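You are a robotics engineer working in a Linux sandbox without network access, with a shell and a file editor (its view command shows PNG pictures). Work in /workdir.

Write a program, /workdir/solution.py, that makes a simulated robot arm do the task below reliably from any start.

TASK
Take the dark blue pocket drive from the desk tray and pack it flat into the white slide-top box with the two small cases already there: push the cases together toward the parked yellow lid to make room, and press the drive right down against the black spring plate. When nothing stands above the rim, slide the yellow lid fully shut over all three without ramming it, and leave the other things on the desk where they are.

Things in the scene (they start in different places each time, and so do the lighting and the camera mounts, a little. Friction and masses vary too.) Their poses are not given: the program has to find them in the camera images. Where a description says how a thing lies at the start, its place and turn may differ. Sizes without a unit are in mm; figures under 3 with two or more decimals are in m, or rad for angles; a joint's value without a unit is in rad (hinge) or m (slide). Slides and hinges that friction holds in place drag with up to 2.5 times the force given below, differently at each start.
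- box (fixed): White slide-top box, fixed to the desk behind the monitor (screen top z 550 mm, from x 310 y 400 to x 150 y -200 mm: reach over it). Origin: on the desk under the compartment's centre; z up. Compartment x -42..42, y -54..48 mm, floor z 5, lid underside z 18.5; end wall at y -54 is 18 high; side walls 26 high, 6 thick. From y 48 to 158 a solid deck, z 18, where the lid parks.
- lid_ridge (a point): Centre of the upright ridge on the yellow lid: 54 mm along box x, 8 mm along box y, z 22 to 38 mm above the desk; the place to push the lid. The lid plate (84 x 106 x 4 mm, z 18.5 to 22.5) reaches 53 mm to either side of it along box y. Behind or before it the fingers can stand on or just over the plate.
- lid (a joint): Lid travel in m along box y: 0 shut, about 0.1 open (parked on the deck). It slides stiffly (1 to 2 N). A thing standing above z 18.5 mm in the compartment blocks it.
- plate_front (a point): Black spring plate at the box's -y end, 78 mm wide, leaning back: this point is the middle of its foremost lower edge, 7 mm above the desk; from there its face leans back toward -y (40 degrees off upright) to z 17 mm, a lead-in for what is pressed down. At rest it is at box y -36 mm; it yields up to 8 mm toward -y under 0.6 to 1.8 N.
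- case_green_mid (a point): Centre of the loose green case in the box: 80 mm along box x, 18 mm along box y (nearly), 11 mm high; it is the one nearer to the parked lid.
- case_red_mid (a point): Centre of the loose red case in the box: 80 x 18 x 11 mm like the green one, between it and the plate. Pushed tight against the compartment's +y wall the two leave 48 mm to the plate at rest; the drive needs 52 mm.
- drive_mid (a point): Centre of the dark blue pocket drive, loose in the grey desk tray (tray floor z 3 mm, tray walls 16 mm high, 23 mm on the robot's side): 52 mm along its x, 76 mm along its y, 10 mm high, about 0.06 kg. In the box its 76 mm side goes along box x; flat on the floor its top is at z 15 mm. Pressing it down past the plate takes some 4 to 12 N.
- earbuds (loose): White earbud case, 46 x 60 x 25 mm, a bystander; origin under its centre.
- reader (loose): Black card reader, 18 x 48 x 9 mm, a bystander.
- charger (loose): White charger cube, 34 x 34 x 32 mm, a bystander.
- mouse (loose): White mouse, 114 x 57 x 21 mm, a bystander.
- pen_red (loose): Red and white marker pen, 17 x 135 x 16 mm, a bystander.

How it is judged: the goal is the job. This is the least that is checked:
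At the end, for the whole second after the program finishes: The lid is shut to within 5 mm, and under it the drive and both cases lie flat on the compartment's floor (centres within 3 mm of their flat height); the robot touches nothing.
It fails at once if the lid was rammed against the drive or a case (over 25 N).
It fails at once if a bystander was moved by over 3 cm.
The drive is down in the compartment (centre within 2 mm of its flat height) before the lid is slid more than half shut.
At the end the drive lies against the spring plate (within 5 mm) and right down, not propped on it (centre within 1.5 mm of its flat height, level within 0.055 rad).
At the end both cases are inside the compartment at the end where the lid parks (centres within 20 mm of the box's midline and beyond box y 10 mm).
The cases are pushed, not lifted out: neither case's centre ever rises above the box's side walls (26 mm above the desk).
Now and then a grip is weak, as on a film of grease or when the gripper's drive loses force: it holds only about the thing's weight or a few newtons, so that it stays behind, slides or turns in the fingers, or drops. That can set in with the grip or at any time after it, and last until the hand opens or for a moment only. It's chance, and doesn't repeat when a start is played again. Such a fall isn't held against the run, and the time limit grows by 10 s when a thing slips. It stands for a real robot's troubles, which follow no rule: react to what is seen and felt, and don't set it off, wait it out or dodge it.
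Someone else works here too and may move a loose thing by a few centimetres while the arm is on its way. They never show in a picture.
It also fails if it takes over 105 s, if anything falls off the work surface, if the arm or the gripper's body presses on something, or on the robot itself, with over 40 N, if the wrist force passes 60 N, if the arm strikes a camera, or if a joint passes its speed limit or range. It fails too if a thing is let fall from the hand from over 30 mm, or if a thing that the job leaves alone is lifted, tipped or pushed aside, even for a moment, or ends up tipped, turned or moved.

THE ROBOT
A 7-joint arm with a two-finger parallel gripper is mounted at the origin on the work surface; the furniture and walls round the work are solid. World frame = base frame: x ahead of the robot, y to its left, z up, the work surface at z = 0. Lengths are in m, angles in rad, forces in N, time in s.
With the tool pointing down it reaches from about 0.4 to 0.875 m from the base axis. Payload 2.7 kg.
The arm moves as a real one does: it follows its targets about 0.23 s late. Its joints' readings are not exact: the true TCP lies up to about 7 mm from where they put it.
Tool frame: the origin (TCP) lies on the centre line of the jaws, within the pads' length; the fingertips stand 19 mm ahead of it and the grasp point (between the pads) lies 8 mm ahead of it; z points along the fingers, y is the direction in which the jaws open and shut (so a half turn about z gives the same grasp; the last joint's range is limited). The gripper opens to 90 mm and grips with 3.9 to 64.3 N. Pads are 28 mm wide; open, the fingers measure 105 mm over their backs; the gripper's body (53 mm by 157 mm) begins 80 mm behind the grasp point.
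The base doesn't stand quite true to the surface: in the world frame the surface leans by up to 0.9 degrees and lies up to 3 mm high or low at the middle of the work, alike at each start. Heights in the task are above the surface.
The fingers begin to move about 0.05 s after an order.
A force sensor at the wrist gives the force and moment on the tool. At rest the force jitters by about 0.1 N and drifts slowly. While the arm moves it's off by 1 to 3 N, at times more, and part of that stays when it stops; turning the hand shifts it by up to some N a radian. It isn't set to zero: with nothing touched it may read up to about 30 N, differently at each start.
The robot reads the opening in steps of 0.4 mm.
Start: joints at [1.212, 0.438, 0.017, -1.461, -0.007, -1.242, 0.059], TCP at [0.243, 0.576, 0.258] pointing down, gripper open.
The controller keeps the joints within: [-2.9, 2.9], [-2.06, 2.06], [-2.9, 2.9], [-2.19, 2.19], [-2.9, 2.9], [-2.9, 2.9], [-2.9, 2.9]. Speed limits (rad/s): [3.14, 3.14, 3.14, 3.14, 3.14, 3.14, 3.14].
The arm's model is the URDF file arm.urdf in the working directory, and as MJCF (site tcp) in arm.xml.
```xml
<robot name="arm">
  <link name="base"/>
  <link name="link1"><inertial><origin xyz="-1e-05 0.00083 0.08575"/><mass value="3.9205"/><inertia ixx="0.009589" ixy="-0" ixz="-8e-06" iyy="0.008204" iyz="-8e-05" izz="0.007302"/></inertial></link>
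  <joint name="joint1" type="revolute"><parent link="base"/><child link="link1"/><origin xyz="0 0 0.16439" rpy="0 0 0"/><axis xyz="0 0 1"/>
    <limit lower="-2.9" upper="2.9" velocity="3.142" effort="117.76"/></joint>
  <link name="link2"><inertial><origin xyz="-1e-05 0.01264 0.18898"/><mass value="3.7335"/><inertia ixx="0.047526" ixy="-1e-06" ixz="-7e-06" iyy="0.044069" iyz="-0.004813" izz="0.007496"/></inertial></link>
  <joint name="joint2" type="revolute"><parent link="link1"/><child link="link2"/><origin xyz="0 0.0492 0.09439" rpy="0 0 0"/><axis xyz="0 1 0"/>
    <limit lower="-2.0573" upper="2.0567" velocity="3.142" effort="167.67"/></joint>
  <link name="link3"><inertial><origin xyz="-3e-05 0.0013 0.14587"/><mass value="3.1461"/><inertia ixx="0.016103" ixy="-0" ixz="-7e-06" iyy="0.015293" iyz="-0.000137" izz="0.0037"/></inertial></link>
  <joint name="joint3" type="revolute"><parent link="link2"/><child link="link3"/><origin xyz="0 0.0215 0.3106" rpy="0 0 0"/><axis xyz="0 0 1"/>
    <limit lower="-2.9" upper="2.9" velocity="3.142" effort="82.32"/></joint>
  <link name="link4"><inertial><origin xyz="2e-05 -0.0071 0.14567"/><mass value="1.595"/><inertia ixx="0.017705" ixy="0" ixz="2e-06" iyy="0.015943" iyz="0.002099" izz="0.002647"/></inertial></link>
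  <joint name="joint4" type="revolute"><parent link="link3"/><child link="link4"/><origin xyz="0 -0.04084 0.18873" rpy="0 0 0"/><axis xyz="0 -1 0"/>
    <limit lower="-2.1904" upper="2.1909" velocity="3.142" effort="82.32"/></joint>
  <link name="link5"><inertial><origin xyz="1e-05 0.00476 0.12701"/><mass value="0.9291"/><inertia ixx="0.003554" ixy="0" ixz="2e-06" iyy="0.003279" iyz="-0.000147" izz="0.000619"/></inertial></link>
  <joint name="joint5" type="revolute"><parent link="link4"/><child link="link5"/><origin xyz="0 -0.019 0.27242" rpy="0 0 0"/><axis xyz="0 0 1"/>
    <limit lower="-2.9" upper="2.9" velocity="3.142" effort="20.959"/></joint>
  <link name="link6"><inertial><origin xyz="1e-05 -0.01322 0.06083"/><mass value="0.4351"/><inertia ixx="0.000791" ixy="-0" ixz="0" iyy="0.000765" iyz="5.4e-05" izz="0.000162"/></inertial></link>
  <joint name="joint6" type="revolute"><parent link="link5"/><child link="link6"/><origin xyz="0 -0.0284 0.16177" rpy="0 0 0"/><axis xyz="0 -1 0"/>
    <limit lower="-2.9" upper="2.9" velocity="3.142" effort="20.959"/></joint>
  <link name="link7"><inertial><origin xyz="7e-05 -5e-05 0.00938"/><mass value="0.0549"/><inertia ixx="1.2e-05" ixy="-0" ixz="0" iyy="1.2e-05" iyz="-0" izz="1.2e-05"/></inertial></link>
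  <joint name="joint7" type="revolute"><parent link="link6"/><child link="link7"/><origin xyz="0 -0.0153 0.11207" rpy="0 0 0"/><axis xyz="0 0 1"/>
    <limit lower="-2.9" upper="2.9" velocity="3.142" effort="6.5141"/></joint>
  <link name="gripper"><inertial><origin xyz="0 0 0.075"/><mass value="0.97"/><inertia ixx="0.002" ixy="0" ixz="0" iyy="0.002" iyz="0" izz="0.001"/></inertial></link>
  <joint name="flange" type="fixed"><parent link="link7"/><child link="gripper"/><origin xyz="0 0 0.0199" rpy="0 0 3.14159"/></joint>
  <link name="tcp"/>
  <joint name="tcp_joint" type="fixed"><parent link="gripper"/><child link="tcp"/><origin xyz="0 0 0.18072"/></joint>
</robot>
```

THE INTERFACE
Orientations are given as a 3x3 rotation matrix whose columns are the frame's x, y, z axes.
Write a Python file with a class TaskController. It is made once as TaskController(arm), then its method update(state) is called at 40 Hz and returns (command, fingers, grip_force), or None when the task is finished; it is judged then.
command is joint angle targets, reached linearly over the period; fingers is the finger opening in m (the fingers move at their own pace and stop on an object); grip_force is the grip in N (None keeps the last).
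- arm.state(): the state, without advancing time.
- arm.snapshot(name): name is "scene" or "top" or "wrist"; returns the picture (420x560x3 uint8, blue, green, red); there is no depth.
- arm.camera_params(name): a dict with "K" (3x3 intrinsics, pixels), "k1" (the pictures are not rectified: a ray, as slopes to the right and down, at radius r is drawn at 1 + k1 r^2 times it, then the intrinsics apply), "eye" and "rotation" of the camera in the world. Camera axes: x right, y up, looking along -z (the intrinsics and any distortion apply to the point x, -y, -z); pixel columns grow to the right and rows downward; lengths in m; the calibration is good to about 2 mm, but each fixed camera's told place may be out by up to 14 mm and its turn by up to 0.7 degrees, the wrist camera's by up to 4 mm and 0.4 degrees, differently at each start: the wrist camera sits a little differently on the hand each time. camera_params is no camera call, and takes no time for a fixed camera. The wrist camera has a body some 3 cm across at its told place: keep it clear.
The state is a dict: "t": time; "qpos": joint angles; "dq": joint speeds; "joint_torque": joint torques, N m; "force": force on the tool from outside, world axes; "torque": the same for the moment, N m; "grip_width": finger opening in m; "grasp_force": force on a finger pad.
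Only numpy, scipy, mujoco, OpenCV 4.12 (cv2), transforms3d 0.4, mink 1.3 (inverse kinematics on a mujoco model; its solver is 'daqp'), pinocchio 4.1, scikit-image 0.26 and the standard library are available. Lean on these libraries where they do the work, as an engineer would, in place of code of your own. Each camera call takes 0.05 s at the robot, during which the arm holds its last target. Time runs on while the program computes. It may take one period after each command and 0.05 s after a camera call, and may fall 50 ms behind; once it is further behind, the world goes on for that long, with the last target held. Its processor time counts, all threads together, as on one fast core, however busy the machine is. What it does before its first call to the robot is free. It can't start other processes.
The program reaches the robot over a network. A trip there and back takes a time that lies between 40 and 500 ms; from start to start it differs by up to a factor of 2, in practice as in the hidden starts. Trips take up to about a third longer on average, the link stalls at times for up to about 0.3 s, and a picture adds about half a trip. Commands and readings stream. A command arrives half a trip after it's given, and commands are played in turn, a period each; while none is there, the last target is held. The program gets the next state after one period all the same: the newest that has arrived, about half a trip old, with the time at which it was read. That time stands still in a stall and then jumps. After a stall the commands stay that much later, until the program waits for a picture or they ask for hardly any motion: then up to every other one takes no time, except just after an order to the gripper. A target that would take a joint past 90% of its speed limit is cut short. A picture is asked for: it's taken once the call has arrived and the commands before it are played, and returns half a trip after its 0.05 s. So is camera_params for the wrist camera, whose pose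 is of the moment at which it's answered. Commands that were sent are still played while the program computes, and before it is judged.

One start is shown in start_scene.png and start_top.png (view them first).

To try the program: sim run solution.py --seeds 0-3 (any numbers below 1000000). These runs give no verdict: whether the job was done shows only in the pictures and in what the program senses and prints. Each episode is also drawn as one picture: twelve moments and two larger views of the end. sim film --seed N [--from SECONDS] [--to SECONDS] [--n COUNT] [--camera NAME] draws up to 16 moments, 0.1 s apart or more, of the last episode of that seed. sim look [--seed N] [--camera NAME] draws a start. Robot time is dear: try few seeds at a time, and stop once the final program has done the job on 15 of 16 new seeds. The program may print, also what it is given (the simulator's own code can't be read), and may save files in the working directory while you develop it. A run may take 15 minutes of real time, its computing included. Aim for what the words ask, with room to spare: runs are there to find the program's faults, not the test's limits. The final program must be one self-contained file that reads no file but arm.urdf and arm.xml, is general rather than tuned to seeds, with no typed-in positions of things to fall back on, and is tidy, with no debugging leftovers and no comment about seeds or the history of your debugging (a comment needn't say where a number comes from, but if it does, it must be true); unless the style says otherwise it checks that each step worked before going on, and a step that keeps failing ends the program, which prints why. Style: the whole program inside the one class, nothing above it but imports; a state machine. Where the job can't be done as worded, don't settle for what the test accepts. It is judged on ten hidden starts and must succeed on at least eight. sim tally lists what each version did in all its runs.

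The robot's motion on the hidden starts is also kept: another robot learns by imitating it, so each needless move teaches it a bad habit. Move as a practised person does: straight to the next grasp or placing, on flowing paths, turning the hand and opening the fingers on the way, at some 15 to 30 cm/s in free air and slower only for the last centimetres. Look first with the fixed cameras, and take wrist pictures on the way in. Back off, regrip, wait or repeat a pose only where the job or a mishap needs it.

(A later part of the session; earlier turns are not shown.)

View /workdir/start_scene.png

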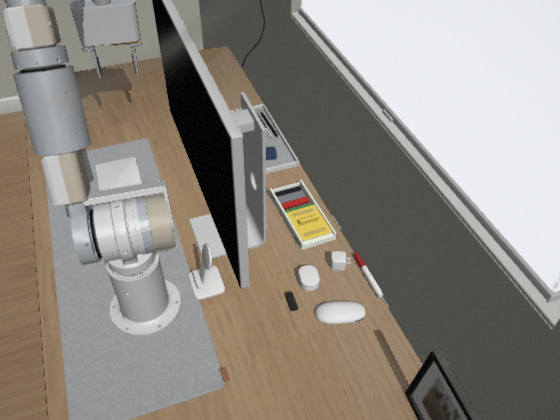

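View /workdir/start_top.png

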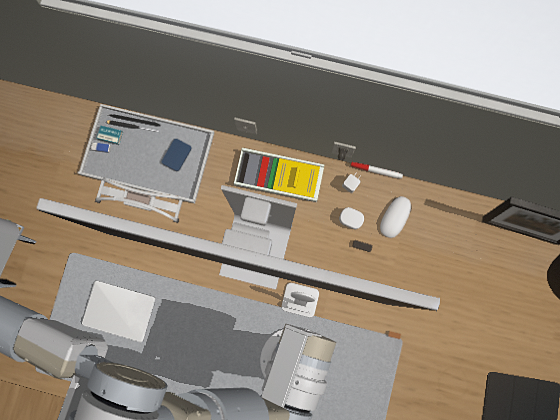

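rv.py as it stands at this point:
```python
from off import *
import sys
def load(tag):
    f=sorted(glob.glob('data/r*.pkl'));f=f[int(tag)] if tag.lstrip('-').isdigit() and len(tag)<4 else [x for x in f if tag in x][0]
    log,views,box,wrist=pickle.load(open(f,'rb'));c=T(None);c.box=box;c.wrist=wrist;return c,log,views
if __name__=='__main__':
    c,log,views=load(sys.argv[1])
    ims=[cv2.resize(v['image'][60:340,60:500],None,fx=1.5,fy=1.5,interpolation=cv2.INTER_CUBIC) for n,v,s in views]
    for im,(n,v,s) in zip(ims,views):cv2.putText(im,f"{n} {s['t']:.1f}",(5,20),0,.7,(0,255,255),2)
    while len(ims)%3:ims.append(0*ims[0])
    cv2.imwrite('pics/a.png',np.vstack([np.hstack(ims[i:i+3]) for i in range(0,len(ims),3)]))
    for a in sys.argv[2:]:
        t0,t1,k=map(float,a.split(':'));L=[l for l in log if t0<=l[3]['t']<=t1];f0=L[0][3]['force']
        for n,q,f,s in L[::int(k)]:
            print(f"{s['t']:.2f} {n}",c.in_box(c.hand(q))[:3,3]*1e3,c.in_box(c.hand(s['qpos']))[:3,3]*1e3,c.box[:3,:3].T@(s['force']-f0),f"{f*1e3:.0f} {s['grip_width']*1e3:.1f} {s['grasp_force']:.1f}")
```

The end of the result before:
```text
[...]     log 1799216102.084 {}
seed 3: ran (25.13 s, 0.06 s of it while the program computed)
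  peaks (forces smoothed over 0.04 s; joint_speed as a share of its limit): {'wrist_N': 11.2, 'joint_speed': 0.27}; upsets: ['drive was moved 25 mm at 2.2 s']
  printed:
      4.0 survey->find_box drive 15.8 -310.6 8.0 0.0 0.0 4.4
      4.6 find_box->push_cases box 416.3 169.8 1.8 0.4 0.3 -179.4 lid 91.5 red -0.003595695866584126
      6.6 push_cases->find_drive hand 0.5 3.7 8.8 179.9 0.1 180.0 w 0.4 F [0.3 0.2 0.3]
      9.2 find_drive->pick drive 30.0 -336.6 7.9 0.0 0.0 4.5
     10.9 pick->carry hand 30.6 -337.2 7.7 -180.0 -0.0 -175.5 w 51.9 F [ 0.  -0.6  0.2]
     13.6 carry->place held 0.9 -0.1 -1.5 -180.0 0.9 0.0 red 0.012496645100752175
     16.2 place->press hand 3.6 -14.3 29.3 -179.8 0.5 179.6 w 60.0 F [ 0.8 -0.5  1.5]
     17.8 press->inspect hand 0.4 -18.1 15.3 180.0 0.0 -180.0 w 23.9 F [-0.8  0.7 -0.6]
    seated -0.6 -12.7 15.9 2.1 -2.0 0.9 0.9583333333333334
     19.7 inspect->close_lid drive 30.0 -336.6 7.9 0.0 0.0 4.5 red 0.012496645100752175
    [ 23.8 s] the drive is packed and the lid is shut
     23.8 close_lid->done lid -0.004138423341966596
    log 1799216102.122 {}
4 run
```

```bash
cd /workdir; cat > o4.py <<'E'
from rv import *
ims=[]
for tag in sys.argv[1:]:
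    c,log,views=load(tag);spy(c);box=c.box;print(tag,show(box))
    for n,v,s in views:
        if n in('find_box','carry','inspect','close_lid'):
            v=dict(v,image=v['image'].astype('f4'));c.state=s
            E=[(np.multiply(a,.001),np.multiply(b,.001),r,q) for a,b,r,q in c.BOX_EDGES]
            b,sh=c.fit(v,box,lambda _:E,[0.01, 0.02, 0.01, 0.015, 0.008, 0.05],(3.5,2,1.5));print('  ',n[:5],show(c.in_box(b)),per_edge(c.last[-1]))
            if n=='find_box':ims.append(over(v,c.last[-1:],3)[380:900,500:1680])
cv2.imwrite('pics/a.png',np.vstack([np.hstack(ims[i:i+2]) for i in (0,2)]))
E
python o4.py 101.964 101.870 102.084 102.122
```

View /workdir/pics/a.png

```text
101.964 [465.07 107.68   0.7    0.43   0.49 158.57]
   find_ [-0.07 -0.01  0.1  -0.03  0.1  -0.01]  0.03(36/50) -2.06(39/50) -1.50(18/50) -0.01(49/50) -0.02(18/18) -0.01(17/17) -0.06(17/17) share 0.62 21ms
   carry [ 0.43  0.12 -0.57  0.27 -0.07  0.15] -0.05(22/50) -2.55(27/50)  0.32(37/50)  0.62(45/50)   nan(0/18) -0.11(2/17) -0.05(3/17) share 0.36 27ms
   inspe [0.58 0.19 1.61 0.14 0.23 0.08]  0.67(38/50)  0.06(38/50)  0.57(34/50)  0.05(48/50) -0.04(18/18)   nan(0/17) -3.72(17/17) share 0.66 28ms
   close [-0.01  0.45  0.47 -0.27 -0.11 -0.17]  0.13(36/50)  0.73(19/50)  0.41(18/50)  0.09(24/50) -0.01(18/18)  1.90(2/17) -0.02(16/17) share 0.46 22ms
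101.870 [463.15  92.1    0.07   1.07   0.68 170.66]
   find_ [-0.03 -0.08 -0.06  0.1   0.24  0.05]  0.08(38/50)  0.95(30/50)  0.50(50/50)  0.37(50/50) -0.02(18/18) -0.24(17/17) -0.24(17/17) share 0.64 33ms
   carry [ 0.03  0.51  0.49 -0.04 -0.01 -0.36]  1.05(26/50)  0.13(25/50)  0.02(45/50)  1.26(45/50)   nan(0/18) -0.03(3/17) -0.32(2/17) share 0.35 50ms
   inspe [ 0.44  0.59  1.23 -0.13 -0.   -0.06]  0.01(37/50) -2.15(22/50)  0.65(50/50)  0.32(49/50) -0.02(18/18)   nan(0/17)   nan(0/17) share 0.54 30ms
   close [ 0.47  0.58  0.25 -0.27 -0.02 -0.32]  0.19(38/50)  0.64(39/50)  0.02(50/50)  1.29(38/50) -0.05(18/18)   nan(0/17) -0.03(15/17) share 0.60 41ms
102.084 [464.35  23.41   2.4    0.24   0.39 159.66]
   find_ [ 0.19 -0.04 -0.39  0.2   0.26  0.12]  0.40(41/50)  0.63(41/50)  0.24(50/50)  0.44(46/50)  0.03(17/18)  0.00(17/17) -0.07(17/17) share 0.78 35ms
   carry [ 0.43  0.1  -1.44  0.58 -0.07  0.11]  0.07(26/50)  1.00(27/50)  0.48(45/50)  0.33(45/50)   nan(0/18)  0.01(4/17)  0.00(3/17) share 0.41 30ms
   inspe [-0.32 -0.83  2.82  0.08  0.94 -0.13]  1.15(38/50) -0.10(38/50)  1.14(50/50)  0.00(48/50) -0.15(18/18)   nan(0/17) -0.49(17/17) share 0.50 38ms
   close [ 0.38  0.26 -1.21  0.35  0.31 -0.06]  0.16(39/50)  0.76(39/50)  0.07(50/50)  0.85(25/50) -0.07(15/18)   nan(0/17) -0.02(15/17) share 0.59 31ms
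102.122 [446.04  56.79   1.78   0.41   0.26 165.62]
   find_ [-0.15 -0.04 -0.43  0.27  0.2   0.3 ]  0.28(38/50)  0.68(37/50)  0.60(44/50)  0.07(47/50) -0.04(18/18)  0.05(17/17) -0.02(17/17) share 0.76 32ms
   carry [ 0.07  0.14 -1.06  0.24 -0.04 -0.06]  0.60(26/50)  0.26(26/50)  0.12(43/50)  0.70(44/50)   nan(0/18)  0.06(2/17)  0.06(3/17) share 0.45 31ms
   inspe [-0.07  0.22  1.08  0.18  0.32  0.07]  0.65(36/50)  0.08(38/50)  0.64(14/50) -0.03(47/50) -0.03(16/18) -2.47(1/17) -3.50(17/17) share 0.51 41ms
   close [-0.14  0.59 -0.13 -0.2   0.17 -0.17]  0.10(39/50)  0.74(39/50)  0.16(27/50)  0.24(38/50) -0.11(18/18)   nan(0/17) -0.03(14/17) share 0.52 32ms
```

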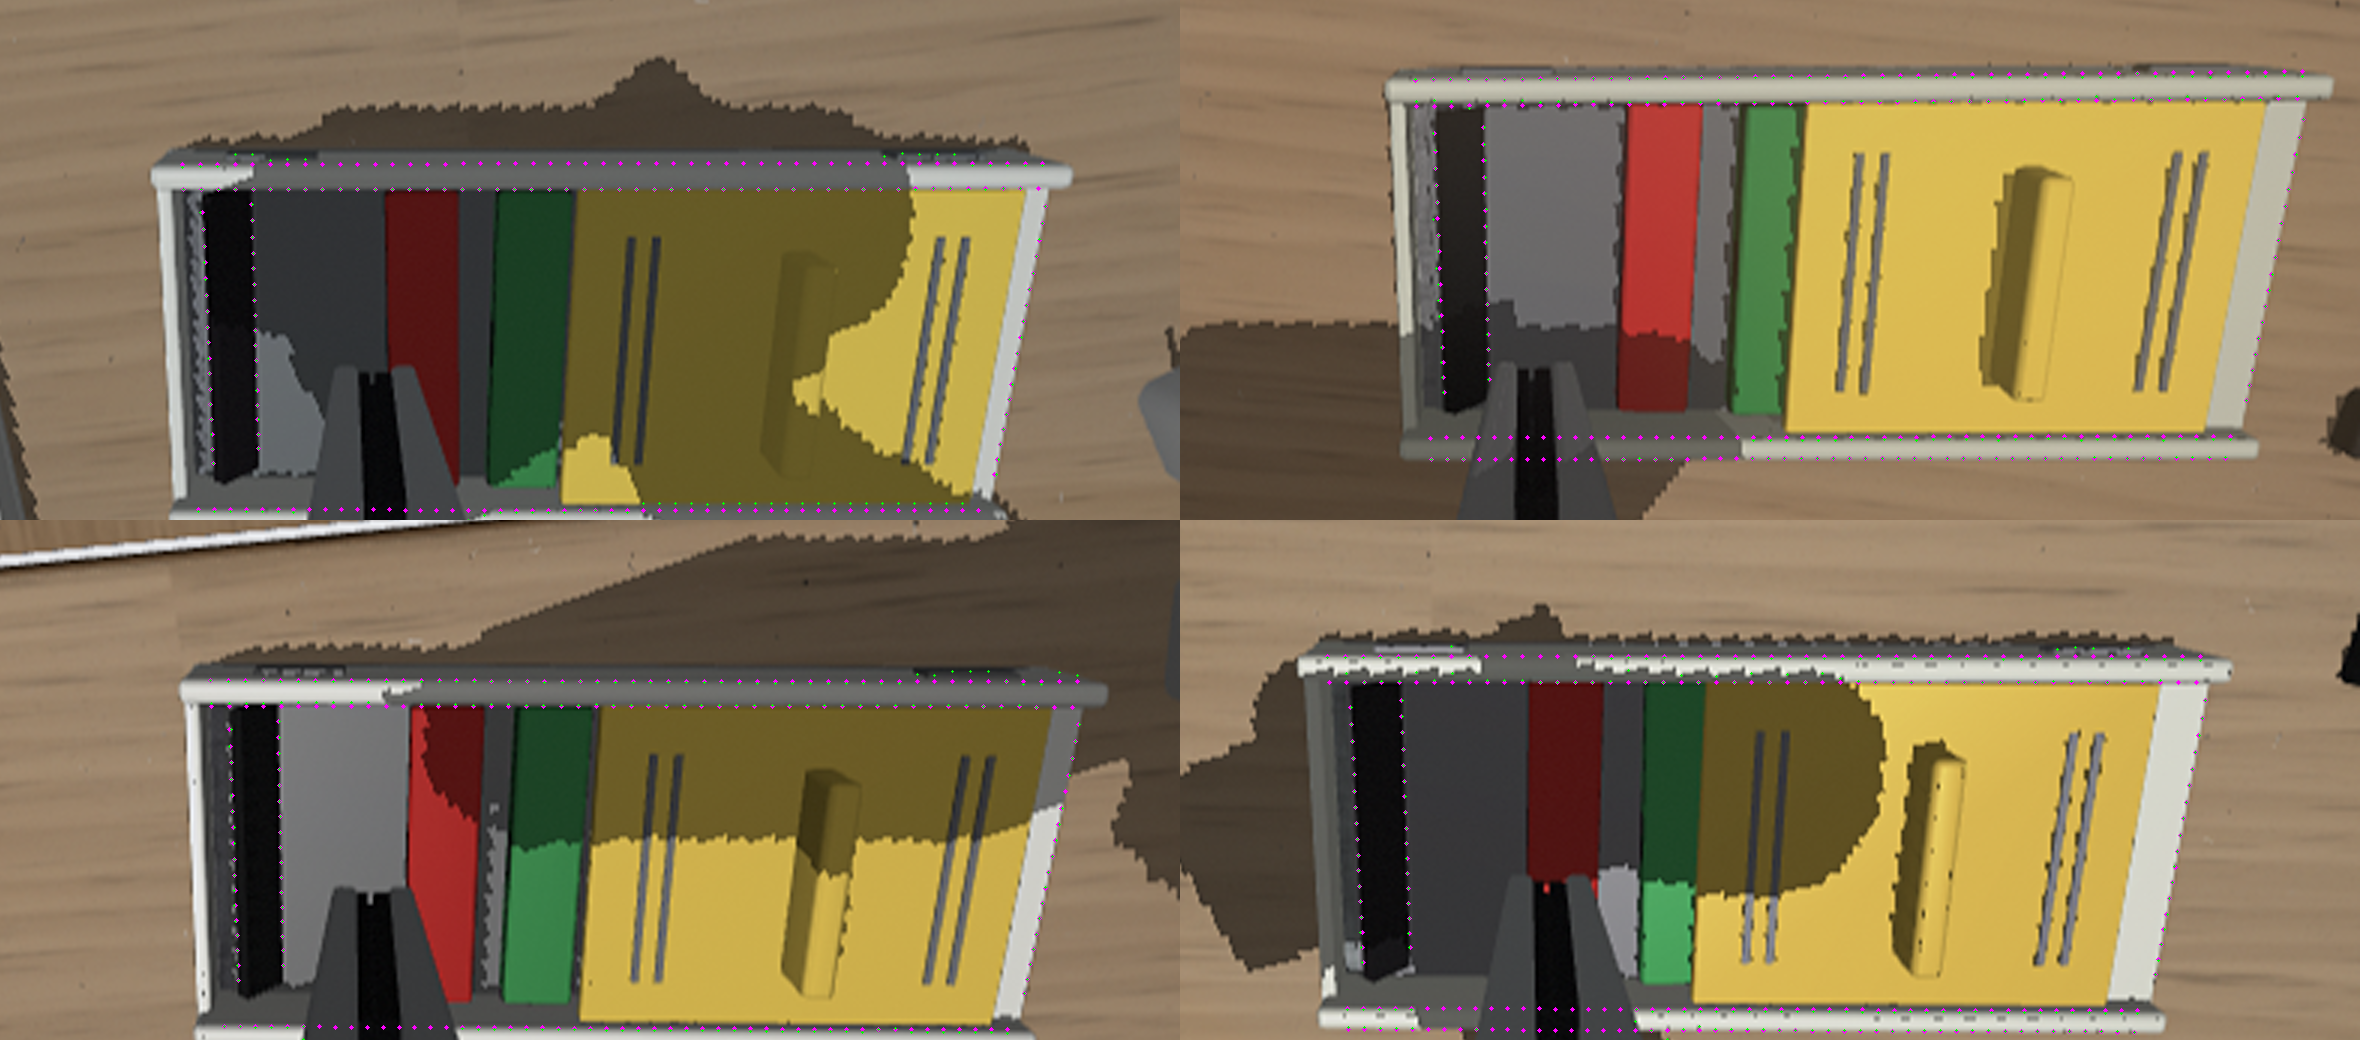

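```bash
cd /workdir; cat > o5.py <<'E'
from rv import *
mm=lambda E:[(np.multiply(a,.001),np.multiply(b,.001),r,q) for a,b,r,q in E]
for tag in sys.argv[1:]:
    c,log,views=load(tag);spy(c);box=c.box
    H=[c.hand(l[3]['qpos']) for l in log if l[0] in('press','inspect')];low=min(H,key=lambda h:h[2,3]);print(tag,show(box),'felt',c.in_box(low)[2,3]*1e3)
    for n,v,s in views:
        if n in('find_box','inspect','close_lid'):
            v=dict(v,image=v['image'].astype('f4'));c.state=s
            ly=c.measure_lid(v,-.004 if n=='close_lid' else .095)*1e3
            def E(b):
                o=c.outline(v,b@c.pose((0,.05,.013)),np.array([.048,.108,.013]),'blue',.008,.0015)[:2]
                o=[(a+[0,.05,.013],b+[0,.05,.013],r,q) for a,b,r,q in o]
                return o+mm([((42,ly-48,22.5),(42,ly+48,22.5),(-1,0,0),'yellow'),((-41.5,ly-48,25),(-41.5,ly+48,25),(1,0,0),'yellow'),((-36,158,18),(36,158,18),(0,-1,0),'blue')]+list(c.BOX_EDGES[5:]))
            b,sh=c.fit(v,box,E,[0.01, 0.02, 0.01, 0.015, 0.008, 0.05],(3.5,2,1.5));print('  ',n[:5],show(b),f'felt {(np.linalg.inv(b)@low)[2,3]*1e3:.2f}',per_edge(c.last[-1]))
E
python o5.py 024.695 101.964 101.870 102.084 102.122
```

```text
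024.695 [488.62  73.12   1.36   0.69   0.3  162.1 ] felt 14.993356633314114
   find_ [488.93  72.99   2.8    0.19  -0.37 161.91] felt 13.38 -0.12(50/50) -0.13(41/50) -0.52(23/23) -0.14(23/23)  0.20(18/18) -0.14(17/17)  0.01(17/17) share 0.90 33ms
   inspe [488.65  73.36   3.56   0.52   0.16 161.96] felt 12.73  0.69(50/50) -0.05(36/50)  0.15(12/23) -0.07(23/23) -0.07(18/18)   nan(0/17) -2.68(17/17) share 0.58 28ms
   close [488.79  72.31   3.    -0.29  -0.15 161.52] felt 13.02 -0.30(50/50) -0.08(38/50)  0.01(13/24) -0.16(24/24)  0.08(18/18)   nan(0/17)  0.14(15/17) share 0.69 21ms
101.964 [465.07 107.68   0.7    0.43   0.49 158.57] felt 15.22394433589236
   find_ [464.11 108.11  -0.12   0.84   0.51 158.81] felt 16.16  0.37(50/50) -0.01(39/50)  0.50(24/24) -1.24(24/24) -0.13(18/18)  0.02(17/17) -0.10(17/17) share 0.79 62ms
   inspe [466.06 107.83   4.9   -0.01   0.9  158.26] felt 10.91  2.70(50/50)  0.06(38/50)  0.35(12/24)  0.03(24/24) -0.30(18/18)  3.38(1/17) -0.09(17/17) share 0.56 47ms
   close [463.94 107.73   0.36   0.55   0.4  158.55] felt 15.60 -0.19(50/50)  0.00(38/50)  0.32(13/24) -1.87(24/24) -0.04(18/18)  3.80(2/17) -0.02(16/17) share 0.66 36ms
101.870 [463.15  92.1    0.07   1.07   0.68 170.66] felt 16.241098734596278
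   find_ [463.35  92.11   1.72   0.4    0.36 170.35] felt 14.38  0.13(49/50)  0.07(42/50) -0.24(24/24) -0.57(24/24) -0.00(18/18) -0.15(17/17) -0.32(17/17) share 0.94 29ms
   inspe [462.3   91.75   1.73   0.91   0.23 170.63] felt 14.54  0.25(50/50) -0.03(36/50)  0.16(12/24) -0.26(24/24) -0.02(18/18)   nan(0/17)   nan(0/17) share 0.61 31ms
   close [462.81  91.58   1.69   0.24   0.18 170.18] felt 14.36  0.01(50/50) -0.10(37/50)  0.10(14/24) -0.74(24/24)  0.08(18/18)   nan(0/17)  0.18(14/17) share 0.74 28ms
102.084 [464.35  23.41   2.4    0.24   0.39 159.66] felt 14.294041865428346
   find_ [463.48  23.76   0.95   0.88   0.46 159.78] felt 15.94  0.17(50/50)  0.04(39/50)  0.10(24/24) -1.45(24/24) -0.04(18/18)  0.06(17/17) -0.20(17/17) share 0.82 38ms
   inspe [463.65  24.15   5.88  -0.77   0.27 159.82] felt 10.49  0.83(50/50)  1.83(37/50)  0.46(12/23) -0.44(23/23) -0.11(18/18)   nan(0/17) -0.07(17/17) share 0.48 55ms
   close [463.55  23.42   1.45   0.55   0.28 159.59] felt 15.35 -0.02(50/50) -0.02(37/50)  0.27(14/24) -1.44(24/24)  0.01(18/18)   nan(0/17) -0.01(14/17) share 0.67 29ms
102.122 [446.04  56.79   1.78   0.41   0.26 165.62] felt 14.65743042124567
   find_ [446.46  56.66   2.45   0.19  -0.23 165.58] felt 13.91  0.14(50/50) -0.05(40/50) -0.09(23/23) -0.36(23/23)  0.09(18/18) -0.03(17/17)  0.08(17/17) share 0.80 18ms
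   inspe [444.54  56.07   1.07   0.26   0.12 165.55] felt 15.32  0.19(50/50) -0.03(36/50)  0.22(12/24) -1.75(24/24) -0.02(18/18)   nan(0/17)   nan(0/17) share 0.57 30ms
   close [445.98  56.2    2.49  -0.09  -0.26 165.3 ] felt 13.78  0.72(50/50) -0.06(39/50)  0.27(14/24) -0.24(24/24)  0.05(18/18)   nan(0/17)  0.07(14/17) share 0.59 17ms
```

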